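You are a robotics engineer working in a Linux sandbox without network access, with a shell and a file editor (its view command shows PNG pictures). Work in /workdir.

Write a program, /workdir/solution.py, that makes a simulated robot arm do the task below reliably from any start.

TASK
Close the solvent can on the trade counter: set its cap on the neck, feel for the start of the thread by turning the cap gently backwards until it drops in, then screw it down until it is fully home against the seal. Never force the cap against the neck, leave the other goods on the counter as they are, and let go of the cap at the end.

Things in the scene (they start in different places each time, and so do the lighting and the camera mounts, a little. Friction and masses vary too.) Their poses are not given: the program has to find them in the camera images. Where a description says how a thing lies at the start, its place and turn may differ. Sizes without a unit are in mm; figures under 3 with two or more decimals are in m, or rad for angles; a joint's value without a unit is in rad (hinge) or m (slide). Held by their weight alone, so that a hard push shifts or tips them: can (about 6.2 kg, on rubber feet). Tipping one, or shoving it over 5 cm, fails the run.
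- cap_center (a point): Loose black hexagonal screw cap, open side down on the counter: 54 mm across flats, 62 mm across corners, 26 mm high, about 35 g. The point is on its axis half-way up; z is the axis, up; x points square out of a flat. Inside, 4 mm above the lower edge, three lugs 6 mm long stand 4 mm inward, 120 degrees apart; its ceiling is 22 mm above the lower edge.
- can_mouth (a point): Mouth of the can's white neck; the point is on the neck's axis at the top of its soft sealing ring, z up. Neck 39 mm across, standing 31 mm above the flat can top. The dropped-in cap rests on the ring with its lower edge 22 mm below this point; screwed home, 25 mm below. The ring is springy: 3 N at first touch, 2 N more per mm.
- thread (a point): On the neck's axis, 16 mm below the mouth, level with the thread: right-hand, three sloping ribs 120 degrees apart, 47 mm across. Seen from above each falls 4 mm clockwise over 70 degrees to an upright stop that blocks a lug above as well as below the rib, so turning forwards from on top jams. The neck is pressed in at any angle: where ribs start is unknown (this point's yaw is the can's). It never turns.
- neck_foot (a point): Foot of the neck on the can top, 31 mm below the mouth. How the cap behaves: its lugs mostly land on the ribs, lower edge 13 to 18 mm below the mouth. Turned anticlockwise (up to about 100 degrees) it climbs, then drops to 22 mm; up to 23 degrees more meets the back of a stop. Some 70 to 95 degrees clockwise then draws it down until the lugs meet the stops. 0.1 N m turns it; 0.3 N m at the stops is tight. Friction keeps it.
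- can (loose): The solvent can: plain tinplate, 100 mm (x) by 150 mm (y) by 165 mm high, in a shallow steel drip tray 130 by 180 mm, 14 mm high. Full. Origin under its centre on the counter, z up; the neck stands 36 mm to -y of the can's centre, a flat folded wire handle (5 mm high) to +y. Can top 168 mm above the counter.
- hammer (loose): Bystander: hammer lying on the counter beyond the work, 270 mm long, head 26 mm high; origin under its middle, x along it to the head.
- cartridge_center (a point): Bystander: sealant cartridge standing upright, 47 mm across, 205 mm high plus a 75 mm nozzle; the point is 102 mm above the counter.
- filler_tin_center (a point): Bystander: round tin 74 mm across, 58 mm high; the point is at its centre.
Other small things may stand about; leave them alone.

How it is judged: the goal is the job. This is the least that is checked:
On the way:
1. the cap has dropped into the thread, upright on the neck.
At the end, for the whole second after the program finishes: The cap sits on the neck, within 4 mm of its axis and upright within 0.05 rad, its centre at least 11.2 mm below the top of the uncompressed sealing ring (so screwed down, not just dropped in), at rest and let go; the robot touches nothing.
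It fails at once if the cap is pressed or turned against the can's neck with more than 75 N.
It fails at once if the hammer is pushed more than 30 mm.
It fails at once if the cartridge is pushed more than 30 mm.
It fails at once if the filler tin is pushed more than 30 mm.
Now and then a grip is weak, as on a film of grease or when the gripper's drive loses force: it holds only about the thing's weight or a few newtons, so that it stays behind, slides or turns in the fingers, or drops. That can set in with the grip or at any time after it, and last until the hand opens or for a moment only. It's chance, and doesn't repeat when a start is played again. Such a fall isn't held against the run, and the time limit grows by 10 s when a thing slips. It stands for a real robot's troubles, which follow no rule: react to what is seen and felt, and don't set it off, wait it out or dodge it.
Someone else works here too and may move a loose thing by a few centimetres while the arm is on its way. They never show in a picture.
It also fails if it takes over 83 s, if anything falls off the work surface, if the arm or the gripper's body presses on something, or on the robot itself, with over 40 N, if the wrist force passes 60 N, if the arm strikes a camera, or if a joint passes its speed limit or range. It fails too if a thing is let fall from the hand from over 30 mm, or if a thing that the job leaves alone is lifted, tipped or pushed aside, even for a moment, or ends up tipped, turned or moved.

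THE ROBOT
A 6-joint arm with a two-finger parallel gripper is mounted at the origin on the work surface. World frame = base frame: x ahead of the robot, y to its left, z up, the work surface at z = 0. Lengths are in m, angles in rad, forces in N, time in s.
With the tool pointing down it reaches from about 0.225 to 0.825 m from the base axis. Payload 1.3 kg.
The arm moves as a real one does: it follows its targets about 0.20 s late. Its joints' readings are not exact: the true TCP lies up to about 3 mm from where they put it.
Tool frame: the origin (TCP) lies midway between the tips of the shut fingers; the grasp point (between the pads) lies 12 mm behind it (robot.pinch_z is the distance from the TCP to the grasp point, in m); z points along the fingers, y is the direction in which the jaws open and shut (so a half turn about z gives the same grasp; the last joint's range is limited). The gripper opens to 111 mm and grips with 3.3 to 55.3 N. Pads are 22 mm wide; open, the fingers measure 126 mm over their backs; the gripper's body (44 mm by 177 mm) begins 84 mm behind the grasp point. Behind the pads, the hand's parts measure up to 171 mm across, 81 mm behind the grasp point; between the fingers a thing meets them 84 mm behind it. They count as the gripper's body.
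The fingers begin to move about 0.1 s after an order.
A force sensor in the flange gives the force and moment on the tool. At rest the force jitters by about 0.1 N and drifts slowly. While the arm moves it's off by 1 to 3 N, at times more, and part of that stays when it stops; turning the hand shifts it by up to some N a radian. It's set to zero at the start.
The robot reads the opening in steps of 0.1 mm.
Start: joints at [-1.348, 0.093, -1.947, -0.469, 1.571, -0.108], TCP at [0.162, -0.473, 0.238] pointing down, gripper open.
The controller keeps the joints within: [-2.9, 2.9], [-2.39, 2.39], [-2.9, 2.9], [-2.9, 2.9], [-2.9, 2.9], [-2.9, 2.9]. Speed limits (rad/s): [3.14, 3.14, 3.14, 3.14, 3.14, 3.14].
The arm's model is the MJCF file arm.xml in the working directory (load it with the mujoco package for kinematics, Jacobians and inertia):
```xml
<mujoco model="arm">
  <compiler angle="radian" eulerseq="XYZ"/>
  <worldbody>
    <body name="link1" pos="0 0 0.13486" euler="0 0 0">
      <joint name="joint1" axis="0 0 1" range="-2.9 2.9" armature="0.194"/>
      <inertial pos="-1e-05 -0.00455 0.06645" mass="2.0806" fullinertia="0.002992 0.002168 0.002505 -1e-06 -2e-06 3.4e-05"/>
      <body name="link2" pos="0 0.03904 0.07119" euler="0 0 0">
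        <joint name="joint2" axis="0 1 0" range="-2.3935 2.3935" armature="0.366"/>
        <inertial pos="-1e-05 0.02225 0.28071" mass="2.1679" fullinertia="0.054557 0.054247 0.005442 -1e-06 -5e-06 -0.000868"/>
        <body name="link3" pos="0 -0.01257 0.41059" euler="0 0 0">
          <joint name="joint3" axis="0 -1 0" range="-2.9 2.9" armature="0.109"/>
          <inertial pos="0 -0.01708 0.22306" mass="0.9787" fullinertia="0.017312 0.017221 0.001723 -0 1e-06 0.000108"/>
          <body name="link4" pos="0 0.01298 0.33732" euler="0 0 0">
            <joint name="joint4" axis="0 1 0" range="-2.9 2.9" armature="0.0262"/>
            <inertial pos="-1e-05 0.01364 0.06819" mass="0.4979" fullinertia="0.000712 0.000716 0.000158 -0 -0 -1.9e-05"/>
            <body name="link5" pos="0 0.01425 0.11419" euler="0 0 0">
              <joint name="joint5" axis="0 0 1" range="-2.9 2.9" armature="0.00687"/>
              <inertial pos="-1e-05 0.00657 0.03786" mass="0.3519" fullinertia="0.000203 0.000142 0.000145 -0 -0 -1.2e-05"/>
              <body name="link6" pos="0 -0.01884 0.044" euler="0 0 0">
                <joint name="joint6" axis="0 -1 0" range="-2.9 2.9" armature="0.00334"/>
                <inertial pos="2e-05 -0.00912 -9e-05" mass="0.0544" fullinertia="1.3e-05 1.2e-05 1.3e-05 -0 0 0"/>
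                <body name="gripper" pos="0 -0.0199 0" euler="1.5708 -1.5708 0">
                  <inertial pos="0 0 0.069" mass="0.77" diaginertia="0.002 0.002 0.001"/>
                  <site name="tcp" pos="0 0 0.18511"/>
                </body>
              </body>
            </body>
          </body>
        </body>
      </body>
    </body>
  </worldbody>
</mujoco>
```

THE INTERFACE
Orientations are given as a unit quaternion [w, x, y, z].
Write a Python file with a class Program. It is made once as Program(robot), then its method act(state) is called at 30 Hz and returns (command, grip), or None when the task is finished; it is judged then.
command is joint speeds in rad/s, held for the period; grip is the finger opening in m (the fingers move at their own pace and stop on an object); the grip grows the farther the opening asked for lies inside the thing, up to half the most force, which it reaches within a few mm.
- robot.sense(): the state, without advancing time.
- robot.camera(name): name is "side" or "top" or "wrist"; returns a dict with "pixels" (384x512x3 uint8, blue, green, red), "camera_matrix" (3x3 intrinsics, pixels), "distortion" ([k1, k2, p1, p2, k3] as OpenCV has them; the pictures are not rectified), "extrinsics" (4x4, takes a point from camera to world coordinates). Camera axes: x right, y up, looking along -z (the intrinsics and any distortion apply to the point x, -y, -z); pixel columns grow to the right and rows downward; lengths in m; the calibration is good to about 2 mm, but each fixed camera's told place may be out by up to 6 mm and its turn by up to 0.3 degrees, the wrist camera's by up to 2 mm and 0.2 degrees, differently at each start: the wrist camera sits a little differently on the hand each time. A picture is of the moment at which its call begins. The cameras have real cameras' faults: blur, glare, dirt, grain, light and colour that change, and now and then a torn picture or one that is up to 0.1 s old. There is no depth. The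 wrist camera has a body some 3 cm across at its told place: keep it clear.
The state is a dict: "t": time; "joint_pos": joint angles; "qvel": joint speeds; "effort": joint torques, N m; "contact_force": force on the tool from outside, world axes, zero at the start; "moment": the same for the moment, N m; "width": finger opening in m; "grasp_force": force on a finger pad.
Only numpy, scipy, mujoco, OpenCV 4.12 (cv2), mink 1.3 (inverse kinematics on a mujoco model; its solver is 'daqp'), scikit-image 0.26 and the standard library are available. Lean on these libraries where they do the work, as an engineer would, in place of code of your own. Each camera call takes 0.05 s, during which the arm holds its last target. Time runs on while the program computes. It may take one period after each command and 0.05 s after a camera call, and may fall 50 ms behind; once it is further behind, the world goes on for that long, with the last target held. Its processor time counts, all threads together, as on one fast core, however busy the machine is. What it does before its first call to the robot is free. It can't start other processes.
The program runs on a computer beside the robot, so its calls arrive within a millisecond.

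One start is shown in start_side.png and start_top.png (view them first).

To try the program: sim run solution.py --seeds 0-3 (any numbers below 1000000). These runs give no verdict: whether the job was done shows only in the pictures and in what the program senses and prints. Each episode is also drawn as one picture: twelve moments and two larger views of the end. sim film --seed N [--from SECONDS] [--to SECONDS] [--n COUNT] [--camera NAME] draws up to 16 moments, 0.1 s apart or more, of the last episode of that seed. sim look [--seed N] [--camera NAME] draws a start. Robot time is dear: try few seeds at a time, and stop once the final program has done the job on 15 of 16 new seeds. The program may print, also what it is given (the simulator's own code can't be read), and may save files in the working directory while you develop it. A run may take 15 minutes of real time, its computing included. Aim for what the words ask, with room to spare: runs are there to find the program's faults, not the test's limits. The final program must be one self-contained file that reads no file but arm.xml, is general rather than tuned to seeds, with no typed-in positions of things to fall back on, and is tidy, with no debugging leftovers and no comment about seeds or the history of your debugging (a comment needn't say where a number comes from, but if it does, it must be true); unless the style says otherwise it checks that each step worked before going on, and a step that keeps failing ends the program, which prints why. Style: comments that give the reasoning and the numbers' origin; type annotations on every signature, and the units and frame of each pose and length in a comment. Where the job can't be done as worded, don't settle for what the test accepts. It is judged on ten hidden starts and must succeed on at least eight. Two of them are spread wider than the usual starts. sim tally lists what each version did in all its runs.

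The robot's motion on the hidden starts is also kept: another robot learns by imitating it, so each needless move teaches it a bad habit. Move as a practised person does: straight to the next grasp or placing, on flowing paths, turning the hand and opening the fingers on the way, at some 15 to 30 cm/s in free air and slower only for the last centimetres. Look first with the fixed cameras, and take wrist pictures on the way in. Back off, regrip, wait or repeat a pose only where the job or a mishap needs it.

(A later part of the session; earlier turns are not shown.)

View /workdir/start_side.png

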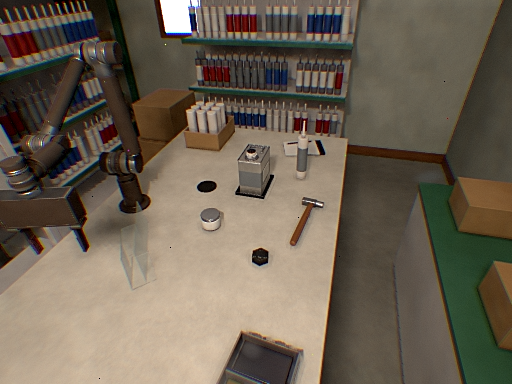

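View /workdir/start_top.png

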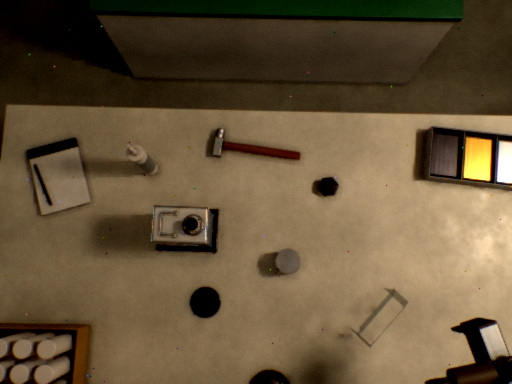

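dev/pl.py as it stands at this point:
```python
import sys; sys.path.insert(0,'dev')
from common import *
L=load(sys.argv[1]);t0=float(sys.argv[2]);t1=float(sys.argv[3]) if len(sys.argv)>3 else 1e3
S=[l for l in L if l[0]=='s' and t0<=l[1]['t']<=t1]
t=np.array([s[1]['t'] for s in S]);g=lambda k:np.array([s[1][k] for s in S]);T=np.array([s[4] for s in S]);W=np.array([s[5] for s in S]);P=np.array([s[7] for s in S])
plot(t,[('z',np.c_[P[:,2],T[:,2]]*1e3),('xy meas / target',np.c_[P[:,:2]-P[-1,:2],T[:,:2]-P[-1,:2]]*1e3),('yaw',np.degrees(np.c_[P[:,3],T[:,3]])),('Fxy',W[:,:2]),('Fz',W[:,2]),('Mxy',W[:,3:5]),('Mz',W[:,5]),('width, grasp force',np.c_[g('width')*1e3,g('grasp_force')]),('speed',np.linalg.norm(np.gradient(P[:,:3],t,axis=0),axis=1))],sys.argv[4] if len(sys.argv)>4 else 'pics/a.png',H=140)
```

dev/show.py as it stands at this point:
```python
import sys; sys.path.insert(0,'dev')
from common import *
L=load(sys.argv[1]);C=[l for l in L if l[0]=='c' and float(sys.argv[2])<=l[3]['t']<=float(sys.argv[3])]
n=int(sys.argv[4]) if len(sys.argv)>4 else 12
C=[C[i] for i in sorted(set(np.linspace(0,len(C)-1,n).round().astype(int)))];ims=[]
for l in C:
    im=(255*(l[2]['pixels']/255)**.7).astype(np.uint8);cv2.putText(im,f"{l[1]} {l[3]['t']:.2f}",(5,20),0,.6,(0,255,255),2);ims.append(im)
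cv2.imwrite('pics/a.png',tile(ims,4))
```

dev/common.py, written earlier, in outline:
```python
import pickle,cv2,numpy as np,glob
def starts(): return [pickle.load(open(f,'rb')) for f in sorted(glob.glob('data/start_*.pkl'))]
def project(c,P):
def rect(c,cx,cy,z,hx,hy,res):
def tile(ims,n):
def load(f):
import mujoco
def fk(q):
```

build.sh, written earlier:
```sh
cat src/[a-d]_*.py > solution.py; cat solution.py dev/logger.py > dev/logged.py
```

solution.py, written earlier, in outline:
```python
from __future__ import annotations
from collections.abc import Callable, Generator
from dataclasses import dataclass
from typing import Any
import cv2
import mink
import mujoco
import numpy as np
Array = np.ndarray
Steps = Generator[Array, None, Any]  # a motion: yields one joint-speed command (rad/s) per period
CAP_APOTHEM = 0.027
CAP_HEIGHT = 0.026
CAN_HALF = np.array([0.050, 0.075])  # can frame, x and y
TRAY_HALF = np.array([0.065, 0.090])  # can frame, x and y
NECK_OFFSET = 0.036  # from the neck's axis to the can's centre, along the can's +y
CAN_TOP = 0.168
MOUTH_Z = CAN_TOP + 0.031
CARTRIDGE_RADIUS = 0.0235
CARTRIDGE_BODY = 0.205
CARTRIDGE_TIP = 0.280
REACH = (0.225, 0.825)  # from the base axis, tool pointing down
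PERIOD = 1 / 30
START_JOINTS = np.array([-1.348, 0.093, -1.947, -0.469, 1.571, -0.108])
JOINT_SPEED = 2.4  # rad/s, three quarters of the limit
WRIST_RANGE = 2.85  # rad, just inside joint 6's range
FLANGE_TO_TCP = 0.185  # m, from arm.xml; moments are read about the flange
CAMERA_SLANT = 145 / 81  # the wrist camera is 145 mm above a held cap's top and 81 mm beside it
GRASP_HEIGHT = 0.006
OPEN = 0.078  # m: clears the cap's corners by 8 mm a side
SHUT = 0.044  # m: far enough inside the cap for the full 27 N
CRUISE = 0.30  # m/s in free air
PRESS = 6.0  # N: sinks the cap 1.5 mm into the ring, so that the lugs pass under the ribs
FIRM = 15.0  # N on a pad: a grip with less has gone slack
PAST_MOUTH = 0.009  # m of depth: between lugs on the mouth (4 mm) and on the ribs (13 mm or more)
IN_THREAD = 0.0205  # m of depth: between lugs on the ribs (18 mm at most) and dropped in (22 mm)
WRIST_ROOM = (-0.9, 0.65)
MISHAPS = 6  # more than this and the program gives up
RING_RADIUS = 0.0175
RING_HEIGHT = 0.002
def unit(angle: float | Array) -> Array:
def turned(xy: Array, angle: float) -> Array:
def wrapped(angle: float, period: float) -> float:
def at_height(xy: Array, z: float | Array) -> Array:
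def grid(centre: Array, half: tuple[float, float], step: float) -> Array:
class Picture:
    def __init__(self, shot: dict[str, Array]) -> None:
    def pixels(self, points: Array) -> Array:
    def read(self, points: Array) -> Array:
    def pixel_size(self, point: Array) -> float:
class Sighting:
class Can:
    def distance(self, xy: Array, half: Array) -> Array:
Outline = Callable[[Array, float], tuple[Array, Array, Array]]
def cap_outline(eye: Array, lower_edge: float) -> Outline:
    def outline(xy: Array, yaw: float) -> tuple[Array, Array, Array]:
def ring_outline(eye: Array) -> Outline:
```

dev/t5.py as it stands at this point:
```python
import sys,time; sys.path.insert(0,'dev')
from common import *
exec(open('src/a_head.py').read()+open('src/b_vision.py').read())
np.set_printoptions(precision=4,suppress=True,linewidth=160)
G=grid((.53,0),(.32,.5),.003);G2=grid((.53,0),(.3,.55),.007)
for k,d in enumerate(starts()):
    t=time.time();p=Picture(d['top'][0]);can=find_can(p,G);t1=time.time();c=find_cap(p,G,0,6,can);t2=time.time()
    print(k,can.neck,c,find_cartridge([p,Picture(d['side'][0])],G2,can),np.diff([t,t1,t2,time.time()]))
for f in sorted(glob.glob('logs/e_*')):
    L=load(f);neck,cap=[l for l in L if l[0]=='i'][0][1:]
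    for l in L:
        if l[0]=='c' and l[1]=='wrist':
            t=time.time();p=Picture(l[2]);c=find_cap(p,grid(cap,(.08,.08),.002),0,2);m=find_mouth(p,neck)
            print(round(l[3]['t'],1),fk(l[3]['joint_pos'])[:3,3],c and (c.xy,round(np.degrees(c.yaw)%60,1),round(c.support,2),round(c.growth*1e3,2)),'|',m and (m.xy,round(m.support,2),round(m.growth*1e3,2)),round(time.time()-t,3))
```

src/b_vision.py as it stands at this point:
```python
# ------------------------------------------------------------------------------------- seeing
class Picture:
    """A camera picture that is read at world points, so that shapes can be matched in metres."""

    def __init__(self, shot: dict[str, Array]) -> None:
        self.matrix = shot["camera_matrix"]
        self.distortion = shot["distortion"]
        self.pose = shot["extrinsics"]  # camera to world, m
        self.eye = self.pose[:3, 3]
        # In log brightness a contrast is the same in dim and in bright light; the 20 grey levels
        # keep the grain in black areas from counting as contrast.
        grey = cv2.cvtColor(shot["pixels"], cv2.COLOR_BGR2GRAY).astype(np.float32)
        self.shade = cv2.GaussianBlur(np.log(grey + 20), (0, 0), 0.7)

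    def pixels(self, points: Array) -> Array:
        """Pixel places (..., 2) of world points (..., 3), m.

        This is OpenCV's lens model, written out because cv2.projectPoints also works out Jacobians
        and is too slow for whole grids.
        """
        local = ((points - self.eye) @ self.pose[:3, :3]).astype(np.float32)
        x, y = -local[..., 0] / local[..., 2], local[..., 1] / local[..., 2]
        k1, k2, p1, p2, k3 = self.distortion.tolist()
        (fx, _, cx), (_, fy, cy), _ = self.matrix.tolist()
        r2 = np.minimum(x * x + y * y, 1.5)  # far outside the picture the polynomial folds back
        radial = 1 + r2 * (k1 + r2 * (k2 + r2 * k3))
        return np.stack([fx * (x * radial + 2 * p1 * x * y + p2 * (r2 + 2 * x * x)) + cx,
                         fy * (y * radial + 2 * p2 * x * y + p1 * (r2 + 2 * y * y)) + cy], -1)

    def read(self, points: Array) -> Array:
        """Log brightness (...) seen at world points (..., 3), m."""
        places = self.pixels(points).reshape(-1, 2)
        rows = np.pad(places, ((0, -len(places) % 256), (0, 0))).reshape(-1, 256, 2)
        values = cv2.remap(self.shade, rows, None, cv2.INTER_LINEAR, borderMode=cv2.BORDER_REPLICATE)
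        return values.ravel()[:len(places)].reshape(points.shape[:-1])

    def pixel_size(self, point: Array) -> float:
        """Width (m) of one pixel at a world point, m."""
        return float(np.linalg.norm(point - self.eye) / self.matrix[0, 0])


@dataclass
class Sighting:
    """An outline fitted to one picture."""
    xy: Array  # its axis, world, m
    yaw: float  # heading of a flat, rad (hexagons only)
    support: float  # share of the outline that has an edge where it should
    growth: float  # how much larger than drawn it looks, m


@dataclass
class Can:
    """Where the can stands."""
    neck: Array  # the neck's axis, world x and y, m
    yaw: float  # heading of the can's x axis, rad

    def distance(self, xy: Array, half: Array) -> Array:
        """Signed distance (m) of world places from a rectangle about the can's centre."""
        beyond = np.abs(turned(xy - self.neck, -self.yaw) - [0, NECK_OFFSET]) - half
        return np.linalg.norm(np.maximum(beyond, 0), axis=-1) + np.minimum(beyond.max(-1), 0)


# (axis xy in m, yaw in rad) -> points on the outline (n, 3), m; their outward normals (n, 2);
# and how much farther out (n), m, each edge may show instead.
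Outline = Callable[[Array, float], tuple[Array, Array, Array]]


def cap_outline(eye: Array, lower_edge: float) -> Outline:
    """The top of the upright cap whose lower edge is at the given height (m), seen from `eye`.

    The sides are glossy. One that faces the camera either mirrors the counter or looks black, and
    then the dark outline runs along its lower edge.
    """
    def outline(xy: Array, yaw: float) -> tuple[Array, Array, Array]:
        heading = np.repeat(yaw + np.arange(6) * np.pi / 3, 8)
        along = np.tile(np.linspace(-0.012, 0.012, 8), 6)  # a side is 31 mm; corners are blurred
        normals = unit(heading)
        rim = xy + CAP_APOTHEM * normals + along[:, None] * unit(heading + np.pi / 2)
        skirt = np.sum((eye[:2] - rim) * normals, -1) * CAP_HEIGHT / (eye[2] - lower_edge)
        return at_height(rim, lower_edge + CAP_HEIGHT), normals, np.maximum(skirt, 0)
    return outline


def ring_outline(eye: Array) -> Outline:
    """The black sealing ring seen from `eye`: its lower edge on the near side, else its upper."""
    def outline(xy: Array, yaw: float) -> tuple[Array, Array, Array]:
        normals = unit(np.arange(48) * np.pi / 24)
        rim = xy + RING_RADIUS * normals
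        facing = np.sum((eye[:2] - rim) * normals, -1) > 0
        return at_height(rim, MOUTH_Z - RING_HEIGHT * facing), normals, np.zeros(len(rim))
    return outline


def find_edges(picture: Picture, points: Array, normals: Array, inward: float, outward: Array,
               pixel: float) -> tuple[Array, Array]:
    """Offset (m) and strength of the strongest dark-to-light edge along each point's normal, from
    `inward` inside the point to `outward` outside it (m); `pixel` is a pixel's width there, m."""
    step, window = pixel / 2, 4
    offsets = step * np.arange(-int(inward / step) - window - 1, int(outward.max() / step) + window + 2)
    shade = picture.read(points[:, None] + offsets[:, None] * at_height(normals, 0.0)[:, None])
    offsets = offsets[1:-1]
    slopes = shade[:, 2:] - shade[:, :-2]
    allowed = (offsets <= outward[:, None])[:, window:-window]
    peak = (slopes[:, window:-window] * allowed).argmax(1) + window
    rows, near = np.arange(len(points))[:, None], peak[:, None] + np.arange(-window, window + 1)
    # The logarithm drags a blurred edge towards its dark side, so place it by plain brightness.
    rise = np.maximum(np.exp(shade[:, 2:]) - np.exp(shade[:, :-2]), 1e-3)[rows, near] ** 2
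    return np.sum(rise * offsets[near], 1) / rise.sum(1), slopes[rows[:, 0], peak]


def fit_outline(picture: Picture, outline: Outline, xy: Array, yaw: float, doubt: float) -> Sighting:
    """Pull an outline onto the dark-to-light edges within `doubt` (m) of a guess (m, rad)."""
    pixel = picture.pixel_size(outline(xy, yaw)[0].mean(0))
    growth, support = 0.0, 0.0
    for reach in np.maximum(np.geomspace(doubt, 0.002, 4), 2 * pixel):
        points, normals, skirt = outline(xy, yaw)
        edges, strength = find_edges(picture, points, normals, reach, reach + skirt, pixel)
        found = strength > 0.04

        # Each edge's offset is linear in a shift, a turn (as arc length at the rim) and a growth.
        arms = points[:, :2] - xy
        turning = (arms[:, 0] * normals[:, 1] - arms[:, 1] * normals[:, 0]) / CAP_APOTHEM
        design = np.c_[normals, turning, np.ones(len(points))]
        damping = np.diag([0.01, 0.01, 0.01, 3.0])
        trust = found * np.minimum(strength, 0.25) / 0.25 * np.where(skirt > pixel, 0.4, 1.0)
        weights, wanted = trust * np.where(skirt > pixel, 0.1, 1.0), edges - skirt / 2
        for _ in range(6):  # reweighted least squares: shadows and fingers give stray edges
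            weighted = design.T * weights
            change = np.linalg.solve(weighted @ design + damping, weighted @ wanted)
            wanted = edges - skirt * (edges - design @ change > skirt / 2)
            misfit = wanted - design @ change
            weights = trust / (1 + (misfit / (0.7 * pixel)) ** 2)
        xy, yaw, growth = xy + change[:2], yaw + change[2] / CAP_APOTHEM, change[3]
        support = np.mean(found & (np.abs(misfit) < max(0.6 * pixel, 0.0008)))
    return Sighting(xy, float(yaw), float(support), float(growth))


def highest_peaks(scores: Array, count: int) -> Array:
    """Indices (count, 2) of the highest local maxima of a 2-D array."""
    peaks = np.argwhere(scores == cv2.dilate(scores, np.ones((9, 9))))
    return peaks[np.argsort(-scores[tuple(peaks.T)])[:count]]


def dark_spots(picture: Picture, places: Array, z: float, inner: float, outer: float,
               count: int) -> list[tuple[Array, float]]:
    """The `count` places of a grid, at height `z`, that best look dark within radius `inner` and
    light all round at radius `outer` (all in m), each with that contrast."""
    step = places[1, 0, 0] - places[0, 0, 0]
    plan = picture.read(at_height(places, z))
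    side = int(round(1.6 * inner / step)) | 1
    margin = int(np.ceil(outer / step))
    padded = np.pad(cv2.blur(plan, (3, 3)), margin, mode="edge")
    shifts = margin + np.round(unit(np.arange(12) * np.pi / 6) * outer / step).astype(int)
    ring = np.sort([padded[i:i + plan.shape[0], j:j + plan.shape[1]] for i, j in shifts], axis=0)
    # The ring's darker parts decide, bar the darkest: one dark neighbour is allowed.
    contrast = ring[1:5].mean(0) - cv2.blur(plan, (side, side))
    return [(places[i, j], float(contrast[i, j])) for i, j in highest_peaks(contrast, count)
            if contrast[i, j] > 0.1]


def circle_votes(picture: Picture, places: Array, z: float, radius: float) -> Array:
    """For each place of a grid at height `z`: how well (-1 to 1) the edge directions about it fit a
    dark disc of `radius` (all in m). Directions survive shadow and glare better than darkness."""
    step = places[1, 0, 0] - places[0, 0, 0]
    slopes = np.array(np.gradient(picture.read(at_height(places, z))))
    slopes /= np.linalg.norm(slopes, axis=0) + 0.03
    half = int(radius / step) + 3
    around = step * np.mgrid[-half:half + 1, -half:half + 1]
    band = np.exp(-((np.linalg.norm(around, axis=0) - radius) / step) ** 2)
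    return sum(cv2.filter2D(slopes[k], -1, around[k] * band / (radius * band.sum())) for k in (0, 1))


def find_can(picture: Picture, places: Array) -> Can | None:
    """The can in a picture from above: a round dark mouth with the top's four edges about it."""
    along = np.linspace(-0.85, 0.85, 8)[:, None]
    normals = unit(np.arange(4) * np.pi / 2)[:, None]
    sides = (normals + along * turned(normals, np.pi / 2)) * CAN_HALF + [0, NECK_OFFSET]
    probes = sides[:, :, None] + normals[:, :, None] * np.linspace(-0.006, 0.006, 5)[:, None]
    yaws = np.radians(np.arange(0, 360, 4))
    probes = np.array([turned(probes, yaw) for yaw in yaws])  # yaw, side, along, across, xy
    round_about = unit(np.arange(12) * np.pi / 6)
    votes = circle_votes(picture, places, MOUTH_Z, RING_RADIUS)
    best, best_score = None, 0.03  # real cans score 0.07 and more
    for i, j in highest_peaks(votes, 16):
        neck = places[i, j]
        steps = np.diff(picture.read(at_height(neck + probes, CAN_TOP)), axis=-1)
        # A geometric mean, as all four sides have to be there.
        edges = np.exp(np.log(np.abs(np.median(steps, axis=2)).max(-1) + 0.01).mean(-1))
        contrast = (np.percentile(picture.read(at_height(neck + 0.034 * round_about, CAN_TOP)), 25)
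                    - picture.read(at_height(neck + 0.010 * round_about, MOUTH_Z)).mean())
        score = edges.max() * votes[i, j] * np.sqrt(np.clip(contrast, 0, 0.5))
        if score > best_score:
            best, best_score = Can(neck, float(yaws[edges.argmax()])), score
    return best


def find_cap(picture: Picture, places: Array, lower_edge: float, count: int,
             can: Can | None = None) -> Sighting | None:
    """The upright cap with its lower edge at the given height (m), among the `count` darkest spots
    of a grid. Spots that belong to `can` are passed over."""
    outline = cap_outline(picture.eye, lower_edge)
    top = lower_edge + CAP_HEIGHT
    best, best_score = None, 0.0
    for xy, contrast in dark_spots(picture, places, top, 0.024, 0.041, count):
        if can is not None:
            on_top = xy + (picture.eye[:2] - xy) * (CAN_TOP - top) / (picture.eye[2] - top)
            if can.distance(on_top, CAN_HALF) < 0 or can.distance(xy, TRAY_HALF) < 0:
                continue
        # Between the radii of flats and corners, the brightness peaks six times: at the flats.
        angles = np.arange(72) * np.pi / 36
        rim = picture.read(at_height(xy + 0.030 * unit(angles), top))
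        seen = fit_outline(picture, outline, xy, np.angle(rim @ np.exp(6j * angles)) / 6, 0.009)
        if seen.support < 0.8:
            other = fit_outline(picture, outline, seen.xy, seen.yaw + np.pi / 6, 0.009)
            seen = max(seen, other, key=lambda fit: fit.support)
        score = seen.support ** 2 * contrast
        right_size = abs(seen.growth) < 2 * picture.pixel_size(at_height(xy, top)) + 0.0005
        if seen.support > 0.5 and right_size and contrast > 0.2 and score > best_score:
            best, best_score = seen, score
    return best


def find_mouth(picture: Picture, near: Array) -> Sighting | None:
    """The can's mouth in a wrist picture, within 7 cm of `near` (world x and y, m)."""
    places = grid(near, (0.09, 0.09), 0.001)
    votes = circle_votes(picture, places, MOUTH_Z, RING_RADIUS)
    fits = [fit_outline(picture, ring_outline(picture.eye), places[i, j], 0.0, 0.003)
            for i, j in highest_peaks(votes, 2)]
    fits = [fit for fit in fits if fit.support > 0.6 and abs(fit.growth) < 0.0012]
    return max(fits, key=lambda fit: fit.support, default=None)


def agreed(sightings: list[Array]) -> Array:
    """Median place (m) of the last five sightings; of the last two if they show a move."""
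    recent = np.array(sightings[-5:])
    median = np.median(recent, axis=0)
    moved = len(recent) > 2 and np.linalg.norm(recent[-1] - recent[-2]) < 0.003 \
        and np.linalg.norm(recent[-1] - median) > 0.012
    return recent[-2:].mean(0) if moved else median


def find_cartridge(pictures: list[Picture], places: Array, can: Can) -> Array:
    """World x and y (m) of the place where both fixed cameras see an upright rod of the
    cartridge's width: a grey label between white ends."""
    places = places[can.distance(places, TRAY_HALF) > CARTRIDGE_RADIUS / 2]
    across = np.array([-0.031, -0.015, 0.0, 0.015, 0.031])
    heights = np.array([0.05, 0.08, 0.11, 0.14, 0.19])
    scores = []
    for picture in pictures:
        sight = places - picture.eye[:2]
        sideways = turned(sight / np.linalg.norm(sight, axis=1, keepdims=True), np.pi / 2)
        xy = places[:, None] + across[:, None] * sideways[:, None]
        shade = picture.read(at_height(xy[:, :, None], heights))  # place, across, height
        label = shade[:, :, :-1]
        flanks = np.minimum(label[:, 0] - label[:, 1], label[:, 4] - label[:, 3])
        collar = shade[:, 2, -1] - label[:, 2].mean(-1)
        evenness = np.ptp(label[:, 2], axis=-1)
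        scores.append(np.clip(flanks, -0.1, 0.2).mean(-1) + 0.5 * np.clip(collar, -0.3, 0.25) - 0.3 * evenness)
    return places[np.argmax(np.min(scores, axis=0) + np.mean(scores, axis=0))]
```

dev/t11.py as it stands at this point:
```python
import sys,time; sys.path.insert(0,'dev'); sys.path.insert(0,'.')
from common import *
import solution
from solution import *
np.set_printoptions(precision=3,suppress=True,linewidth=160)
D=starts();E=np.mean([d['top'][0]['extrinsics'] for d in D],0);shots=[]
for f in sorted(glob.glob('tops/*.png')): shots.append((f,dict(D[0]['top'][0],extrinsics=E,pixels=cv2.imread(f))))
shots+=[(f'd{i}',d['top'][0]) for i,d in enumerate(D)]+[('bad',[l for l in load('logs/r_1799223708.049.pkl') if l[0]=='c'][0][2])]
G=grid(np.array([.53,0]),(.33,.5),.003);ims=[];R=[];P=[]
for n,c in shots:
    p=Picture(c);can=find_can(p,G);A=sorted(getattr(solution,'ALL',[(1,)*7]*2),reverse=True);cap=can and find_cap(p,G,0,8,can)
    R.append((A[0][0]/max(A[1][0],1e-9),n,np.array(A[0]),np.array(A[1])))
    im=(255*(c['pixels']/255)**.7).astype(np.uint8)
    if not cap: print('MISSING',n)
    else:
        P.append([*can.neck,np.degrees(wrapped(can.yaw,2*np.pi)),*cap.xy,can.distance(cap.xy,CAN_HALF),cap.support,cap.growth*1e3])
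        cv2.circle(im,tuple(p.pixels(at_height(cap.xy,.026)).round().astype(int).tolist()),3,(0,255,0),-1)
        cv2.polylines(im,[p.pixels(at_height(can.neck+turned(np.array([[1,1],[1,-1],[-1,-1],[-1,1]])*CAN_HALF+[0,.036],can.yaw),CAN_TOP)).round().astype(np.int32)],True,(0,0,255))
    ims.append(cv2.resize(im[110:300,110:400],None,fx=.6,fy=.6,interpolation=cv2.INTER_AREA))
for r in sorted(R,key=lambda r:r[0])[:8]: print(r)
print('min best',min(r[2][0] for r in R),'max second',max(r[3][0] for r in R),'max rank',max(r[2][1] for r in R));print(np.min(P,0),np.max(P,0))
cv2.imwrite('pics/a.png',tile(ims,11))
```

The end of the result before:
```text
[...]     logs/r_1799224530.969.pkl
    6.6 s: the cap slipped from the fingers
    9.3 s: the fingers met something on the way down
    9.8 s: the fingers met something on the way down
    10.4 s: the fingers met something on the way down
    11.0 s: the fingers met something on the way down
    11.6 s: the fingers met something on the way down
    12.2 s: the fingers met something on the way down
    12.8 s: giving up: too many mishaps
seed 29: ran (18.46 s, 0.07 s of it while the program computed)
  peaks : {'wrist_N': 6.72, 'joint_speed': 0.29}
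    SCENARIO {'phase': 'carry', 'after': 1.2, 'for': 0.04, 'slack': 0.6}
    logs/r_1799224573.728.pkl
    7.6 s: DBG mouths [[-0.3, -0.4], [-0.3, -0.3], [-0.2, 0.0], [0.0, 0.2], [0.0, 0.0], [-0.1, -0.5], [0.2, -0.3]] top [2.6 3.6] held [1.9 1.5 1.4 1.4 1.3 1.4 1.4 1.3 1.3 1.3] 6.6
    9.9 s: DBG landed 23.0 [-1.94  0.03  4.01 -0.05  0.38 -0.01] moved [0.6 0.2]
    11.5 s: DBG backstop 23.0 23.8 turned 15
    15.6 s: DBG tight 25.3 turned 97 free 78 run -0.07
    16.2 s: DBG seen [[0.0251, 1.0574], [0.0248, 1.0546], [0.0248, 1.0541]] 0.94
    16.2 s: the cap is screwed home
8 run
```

```bash
cd /workdir; python dev/pl.py logs/r_1799224446.813.pkl 3 10 pics/b.png; python dev/show.py logs/r_1799224530.969.pkl 6.4 10 8; cp pics/a.png pics/c.png;  python dev/show.py logs/r_1799224505.969.pkl 6.1 12.5 12
```

View /workdir/pics/b.png

View /workdir/pics/c.png

View /workdir/pics/a.png

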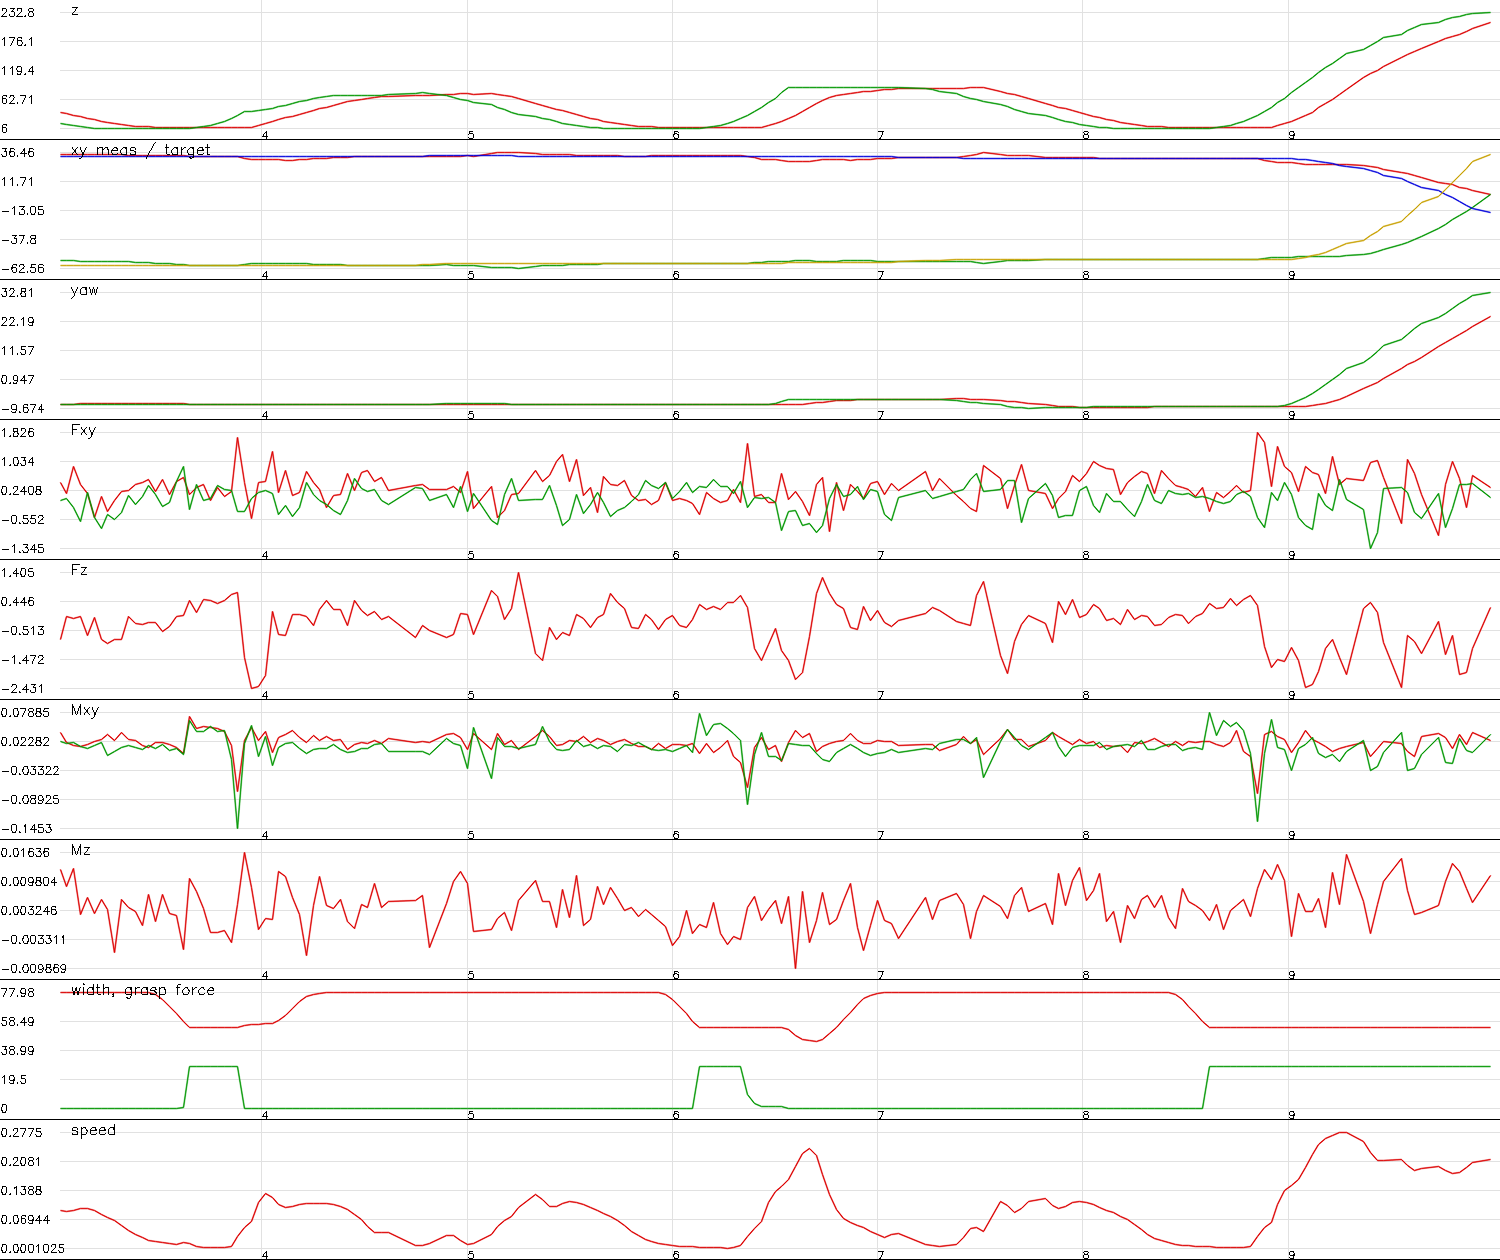

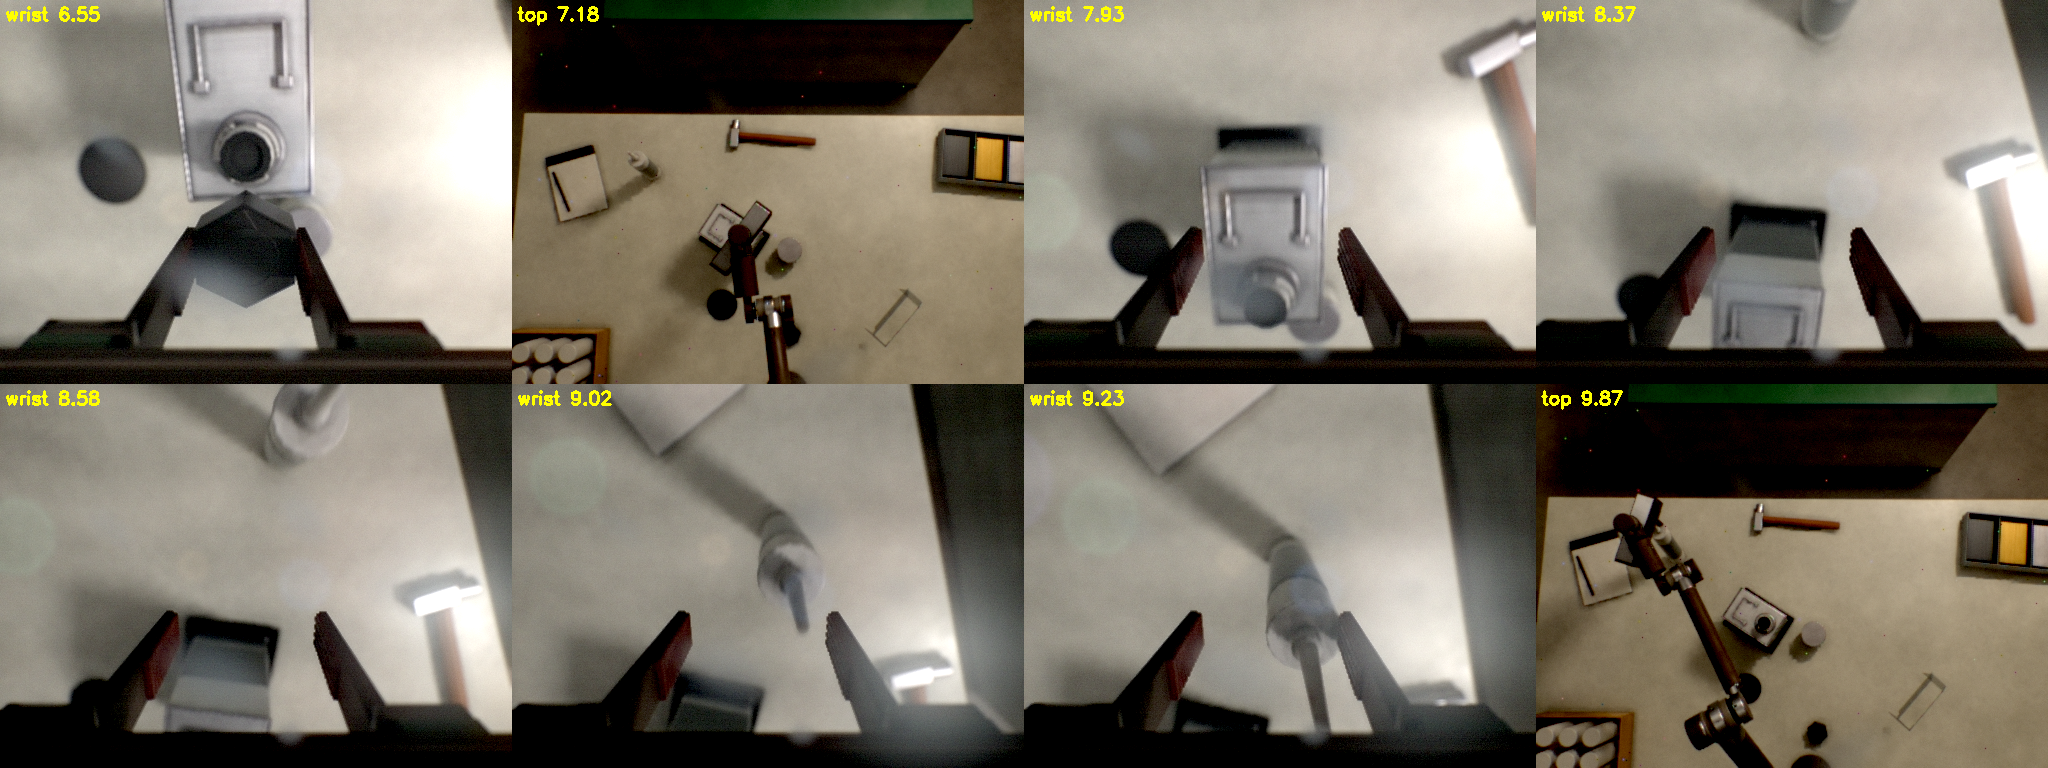

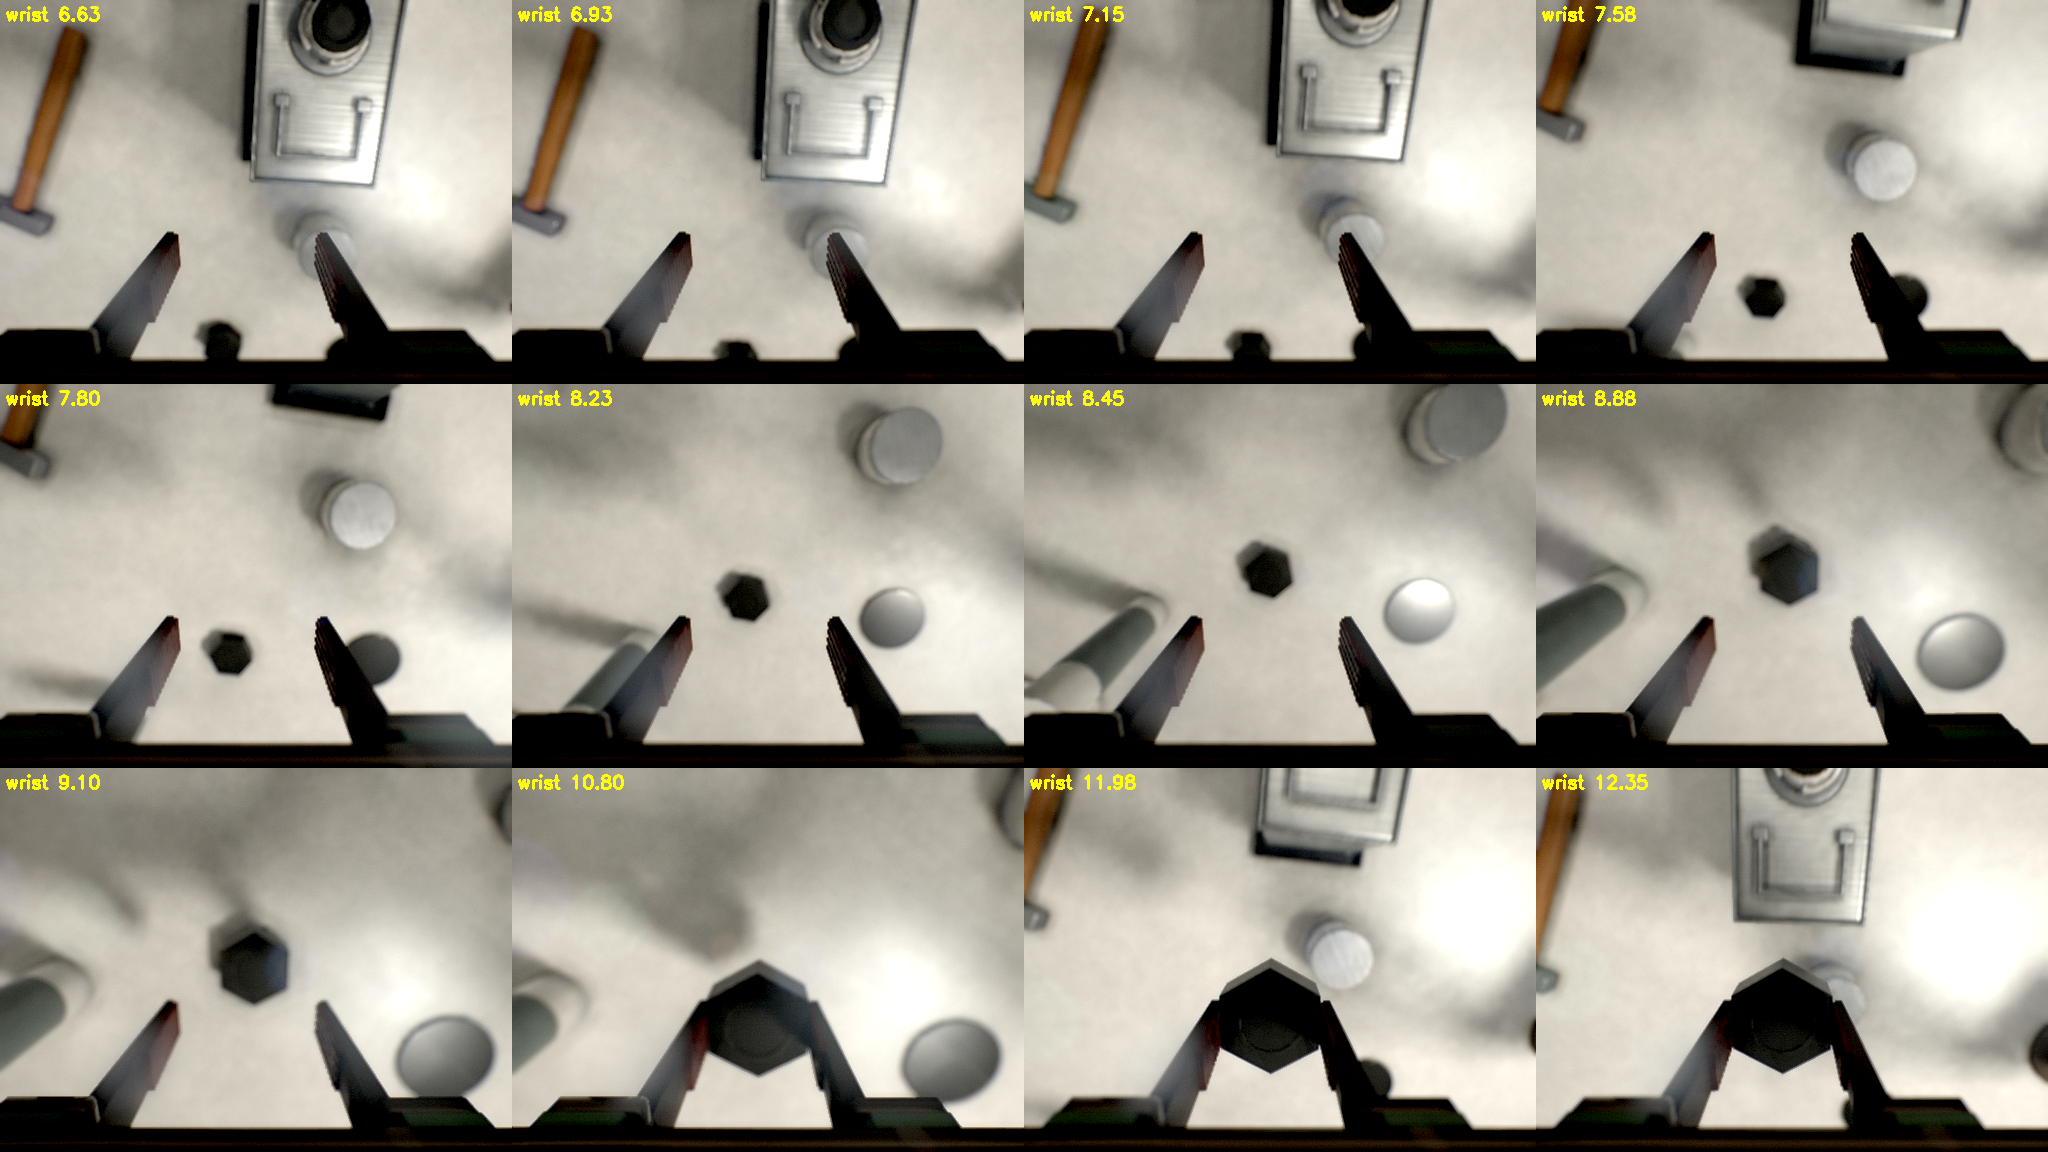

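```bash
cd /workdir; cat > dev/t12.py <<'E'
import sys,time; sys.path.insert(0,'dev'); sys.path.insert(0,'.')
from common import *
from solution import *
G=grid(np.array([.53,0]),(.33,.55),.003);ims=[];pairs=[]
for f in sorted(glob.glob('logs/r_*')):
    L=load(f);C=[l for l in L if l[0]=='c'];S=[l for l in L if l[0]=='s']
    g=np.array([[s[1]['t'],s[1]['grasp_force'],s[1]['width'],s[6]] for s in S])
    shut=np.convolve(g[:,3]<.05,np.ones(14),'full')[:len(g)]==14
    bad=shut&(g[:,1]<24)
    if bad.any(): print(f,g[bad][:8,:3].round(3).tolist())
    if C[1][1]=='side': pairs.append((C[0][2],C[1][2]))
pairs+=[(d['top'][0],d['side'][0]) for d in starts()]
pickle.dump(pairs,open('data/pairs.pk','wb'))
E
cat > dev/t13.py <<'E'
import sys,time; sys.path.insert(0,'dev'); sys.path.insert(0,'.')
from common import *
from solution import *
G=grid(np.array([.53,0]),(.33,.55),.003);ims=[]
for a,b in pickle.load(open('data/pairs.pk','rb')):
    p,q=Picture(a),Picture(b);can=find_can(p,G);c=find_cartridge([p,q],G[::2,::2],can)
    o=[]
    for pic,sh,sl in((p,a,np.s_[110:250,90:230]),(q,b,np.s_[90:230,240:350])):
        im=(255*(sh['pixels']/255)**.8).astype(np.uint8)
        for z in (0,.205,.28): cv2.circle(im,tuple(pic.pixels(at_height(c,z)).round().astype(int).tolist()),2,(0,0,255),-1)
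        o.append(im[sl])
    im=np.hstack(o);cv2.putText(im,f'{len(ims)} {c[0]:.2f} {c[1]:.2f}',(2,135),0,.45,(255,0,0));ims.append(im)
cv2.imwrite('pics/a.png',tile(ims,8))
E
python dev/t12.py; python dev/t13.py
```

View /workdir/pics/a.png

```text
logs/r_1799224446.670.pkl [[4.567, 20.716, 0.054], [4.6, 10.958, 0.054], [4.633, 9.4, 0.054], [4.667, 9.06, 0.054], [4.7, 8.98, 0.054], [4.733, 8.961, 0.054], [4.767, 8.957, 0.054], [4.8, 8.956, 0.054]]
logs/r_1799224446.813.pkl [[3.917, 0.0, 0.055], [6.367, 8.744, 0.054], [6.4, 2.753, 0.054], [6.433, 1.164, 0.054], [6.467, 0.926, 0.054], [6.5, 0.857, 0.054], [6.533, 0.866, 0.054], [6.567, 0.0, 0.053]]
logs/r_1799224446.910.pkl [[6.133, 0.0, 0.055]]
logs/r_1799224505.969.pkl [[11.217, 20.715, 0.054], [11.25, 6.627, 0.054], [11.283, 4.062, 0.054], [11.317, 3.611, 0.054], [11.35, 3.51, 0.054], [11.383, 3.486, 0.054]]
logs/r_1799224513.816.pkl [[7.308, 0.0, 0.055]]
```

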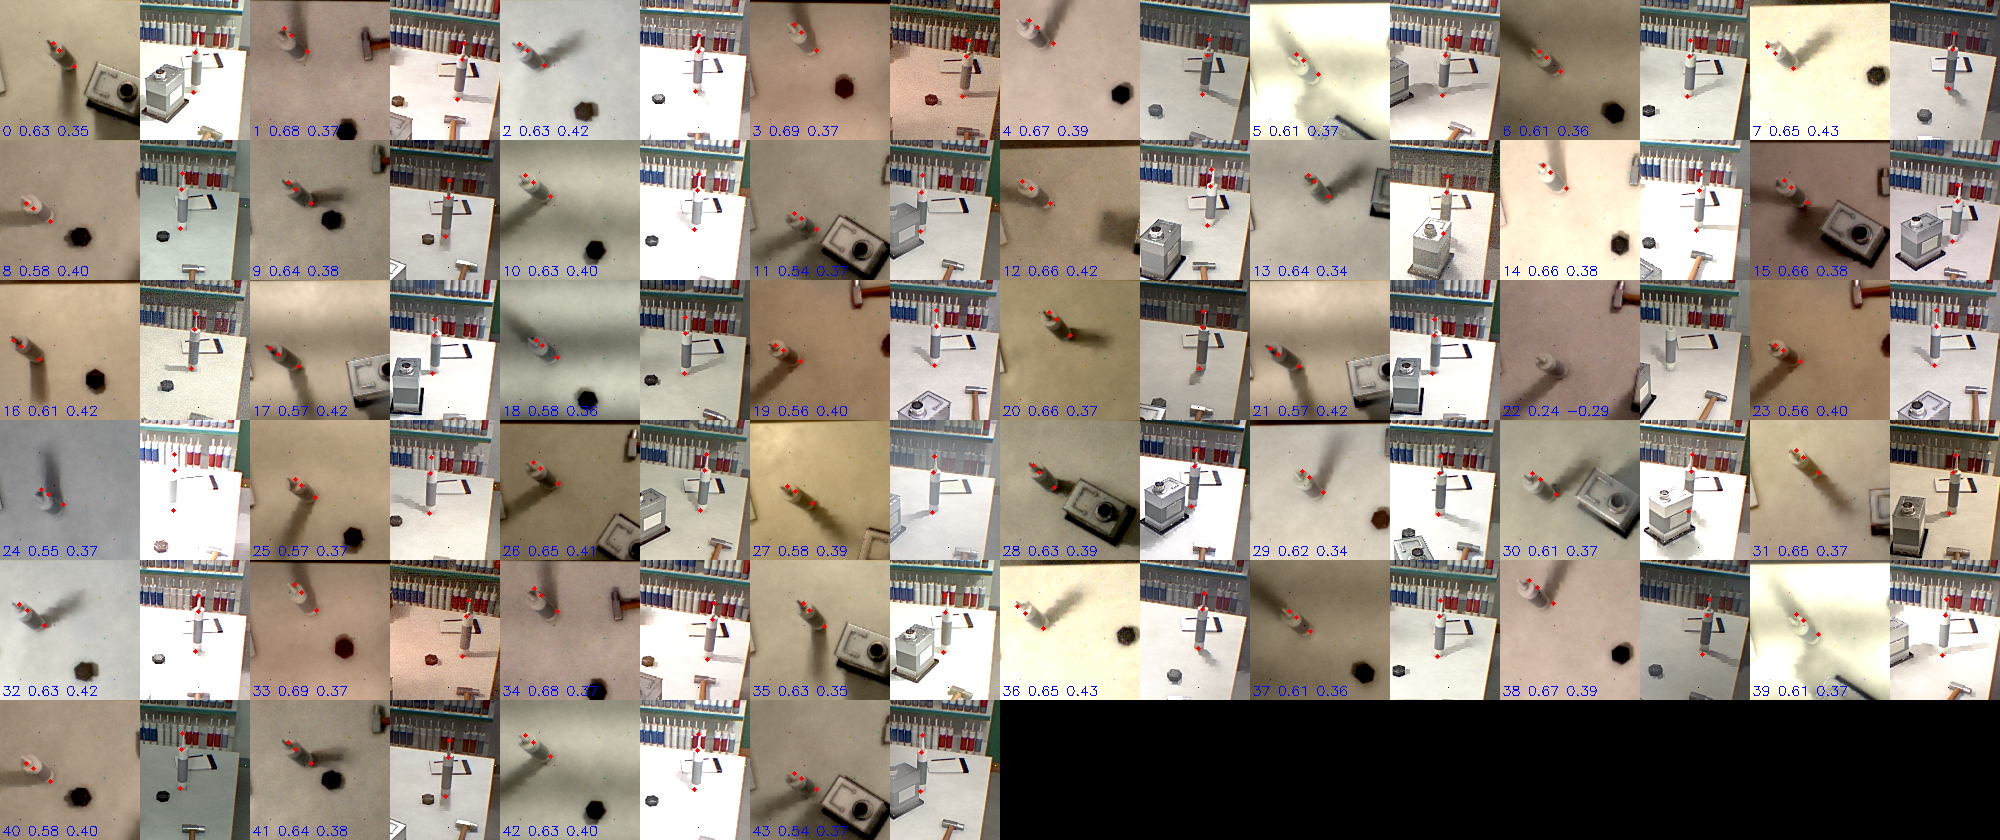

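```bash
cd /workdir; python - <<'E'
s=open('src/b_vision.py').read()
i=s.index('def find_cartridge')
s=s[:i]+'''def find_rods(pictures: list[Picture], places: Array, can: Can) -> Array:
    """World x and y (n, 2), m, of the likeliest place of the cartridge, and of a close rival if any.

    Both fixed cameras must see a rod of its width there: an even grey label under a white collar.
    """
    across = np.array([-0.031, -0.015, 0.0, 0.015, 0.031])
    heights = np.array([0.05, 0.08, 0.11, 0.14, 0.19])  # four on the label, one on the collar
    scores = []
    for picture in pictures:
        sight = places - picture.eye[:2]
        sideways = turned(sight / np.linalg.norm(sight, axis=-1, keepdims=True), np.pi / 2)
        xy = places[..., None, :] + across[:, None] * sideways[..., None, :]
        shade = np.moveaxis(picture.read(at_height(xy[..., None, :], heights)), (2, 3), (0, 1))
        label = shade[:, :-1]  # across, height, grid
        flanks = np.clip(np.minimum(label[0] - label[1], label[4] - label[3]), -0.1, 0.2).mean(0)
        collar = np.clip(shade[2, -1] - label[2].mean(0), -0.3, 0.25)
        scores.append(flanks + 0.5 * collar - 0.3 * np.ptp(label[2], axis=0))
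    score = np.min(scores, axis=0) + np.mean(scores, axis=0)
    score[can.distance(places, TRAY_HALF) < CARTRIDGE_RADIUS / 2] = -1
    best, rival = (tuple(peak) for peak in highest_peaks(score, 2))
    print(score[best],score[rival],places[best],places[rival])
    return np.array([places[best], places[rival]] if score[rival] > 0.6 * score[best] else [places[best]])


'''
open('src/b_vision.py','w').write(s)
E
sh dev/build.sh; sed -i 's/find_cartridge(\[p,q\],G\[::2,::2\],can)/find_rods([p,q],G[::2,::2],can)[0]/' dev/t13.py; python dev/t13.py | head -28; sed -i '/print(score\[best\]/d' src/b_vision.py
cat > dev/t14.py <<'E'
import sys,time; sys.path.insert(0,'dev'); sys.path.insert(0,'.')
from common import *
from solution import *
G=grid(np.array([.53,0]),(.33,.55),.003)
D=starts();E=np.mean([d['top'][0]['extrinsics'] for d in D],0)
shots=[dict(D[0]['top'][0],extrinsics=E,pixels=cv2.imread(f)) for f in sorted(glob.glob('tops/*.png'))]+[a for a,b in pickle.load(open('data/pairs.pk','rb'))]
T=[];F=[]
for c in shots:
    p=Picture(c);can=find_can(p,G);cap=find_cap(p,G,0,8,can);sp=dark_spots(p,G,.026,.024,.041,8)
    def stat(c):
        ring=np.sort(p.read(at_height(c.xy+.040*unit(np.arange(24)*np.pi/12),.026)));core=np.median(p.read(at_height(c.xy+.015*unit(np.arange(12)*np.pi/6),.026)))
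        return [c.support,c.growth*1e3,ring[1]-core,(ring[1]-core)/(ring[12]-core)]
    T.append(stat(cap));G2=G.copy()
    p.shade=cv2.inpaint(p.shade,cv2.circle(np.zeros((384,512),np.uint8),tuple(p.pixels(at_height(cap.xy,.026)).astype(int).tolist()),20,255,-1),3,cv2.INPAINT_NS)
    f=find_cap(p,G,0,8,can)
    if f: F.append(stat(f)+list(f.xy))
np.set_printoptions(precision=2,suppress=True)
print(np.percentile(T,[0,2,10,50,100],axis=0));print(len(F));print(np.array(F)[:25])
E
python dev/t14.py
```

```text
0.57409424 0.15126887 [0.626 0.35 ] [ 0.224 -0.274]
0.5789832 0.2024666 [0.68  0.374] [ 0.686 -0.226]
0.58773625 0.16660172 [0.632 0.416] [0.638 0.368]
0.44216692 0.20909137 [0.686 0.374] [ 0.542 -0.178]
0.3850392 0.33872515 [0.674 0.392] [0.662 0.422]
0.29844955 0.16361453 [0.608 0.368] [0.674 0.428]
0.51908356 0.29661268 [0.608 0.356] [ 0.734 -0.538]
0.5207 0.3136335 [0.65  0.428] [ 0.71  -0.166]
0.49144733 0.37675548 [0.584 0.398] [0.584 0.428]
0.55000436 0.33122283 [0.644 0.38 ] [0.644 0.332]
0.48433813 0.16209619 [0.632 0.404] [0.464 0.254]
0.30874658 0.2874205 [0.542 0.374] [0.398 0.26 ]
0.28019956 0.2573918 [0.662 0.422] [0.578 0.164]
0.2556294 0.21269503 [0.644 0.344] [ 0.734 -0.028]
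0.5384791 0.14921963 [0.662 0.38 ] [ 0.674 -0.268]
0.44949687 0.23897843 [0.656 0.38 ] [0.65  0.464]
0.59463465 0.11713962 [0.614 0.422] [0.536 0.23 ]
0.58389604 0.21240038 [0.572 0.422] [0.5   0.056]
0.3086816 0.2554014 [0.584 0.362] [ 0.374 -0.34 ]
0.5767324 0.12239629 [0.56  0.404] [ 0.278 -0.358]
0.47368312 0.23228937 [0.656 0.374] [ 0.278 -0.34 ]
0.58389604 0.21240038 [0.572 0.422] [0.5   0.056]
0.22870047 0.1861601 [ 0.242 -0.292] [ 0.284 -0.34 ]
0.5767324 0.12239629 [0.56  0.404] [ 0.278 -0.358]
0.38282907 0.19017476 [0.554 0.374] [ 0.74  -0.544]
0.57569814 0.25246584 [0.572 0.368] [ 0.668 -0.52 ]
0.3977784 0.13392776 [0.65 0.41] [0.38 0.2 ]
0.54140174 0.3743524 [0.584 0.386] [0.59  0.422]
[[0.65 0.14 0.13 0.08]
 [0.71 0.39 0.47 0.34]
 [0.83 0.65 0.7  0.45]
 [0.96 1.43 1.16 0.68]
 [1.   4.4  1.91 0.96]]
62
[[ 0.56  2.43  0.14  0.21  0.28  0.  ]
 [ 0.54  0.17 -0.1  -0.06  0.22 -0.58]
 [ 0.52 -0.66 -0.08 -0.1   0.75 -0.16]
 [ 0.52 -2.    0.13  0.19  0.59  0.47]
 [ 0.6  -0.59 -0.01 -0.01  0.37  0.11]
 [ 0.58 -0.98  0.01  0.01  0.6   0.33]
 [ 0.62 -2.49 -0.14 -0.22  0.62  0.41]
 [ 0.56 -0.5   0.21  0.32  0.62  0.42]
 [ 0.54  0.16  0.11  0.16  0.64  0.41]
 [ 0.54 -0.97 -0.36 -0.43  0.69  0.42]
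 [ 0.56 -3.57 -0.03 -0.02  0.75 -0.19]
 [ 0.56 -2.46  0.17  0.28  0.59  0.36]
 [ 0.52 -0.69 -0.29 -0.69  0.54  0.4 ]
 [ 0.56 -0.02  0.05  0.07  0.61  0.39]
 [ 0.52 -1.58  0.2   0.25  0.59  0.37]
 [ 0.54  0.79  0.2   0.29  0.6   0.38]
 [ 0.54 -0.99  0.03  0.08  0.65  0.39]
 [ 0.65 -2.57  0.41  0.76  0.7   0.45]
 [ 0.54 -0.78  0.02  0.03  0.3   0.03]
 [ 0.65 -2.17  0.07  0.1   0.65  0.36]
 [ 0.62 -0.57 -0.1  -0.19  0.58  0.4 ]
 [ 0.58 -2.4   0.24  0.27  0.65  0.37]
 [ 0.54 -1.    0.33  0.36  0.38  0.01]
 [ 0.6  -2.46 -0.01 -0.02  0.68  0.37]
 [ 0.65  0.66  0.2   0.26  0.68  0.37]]
```

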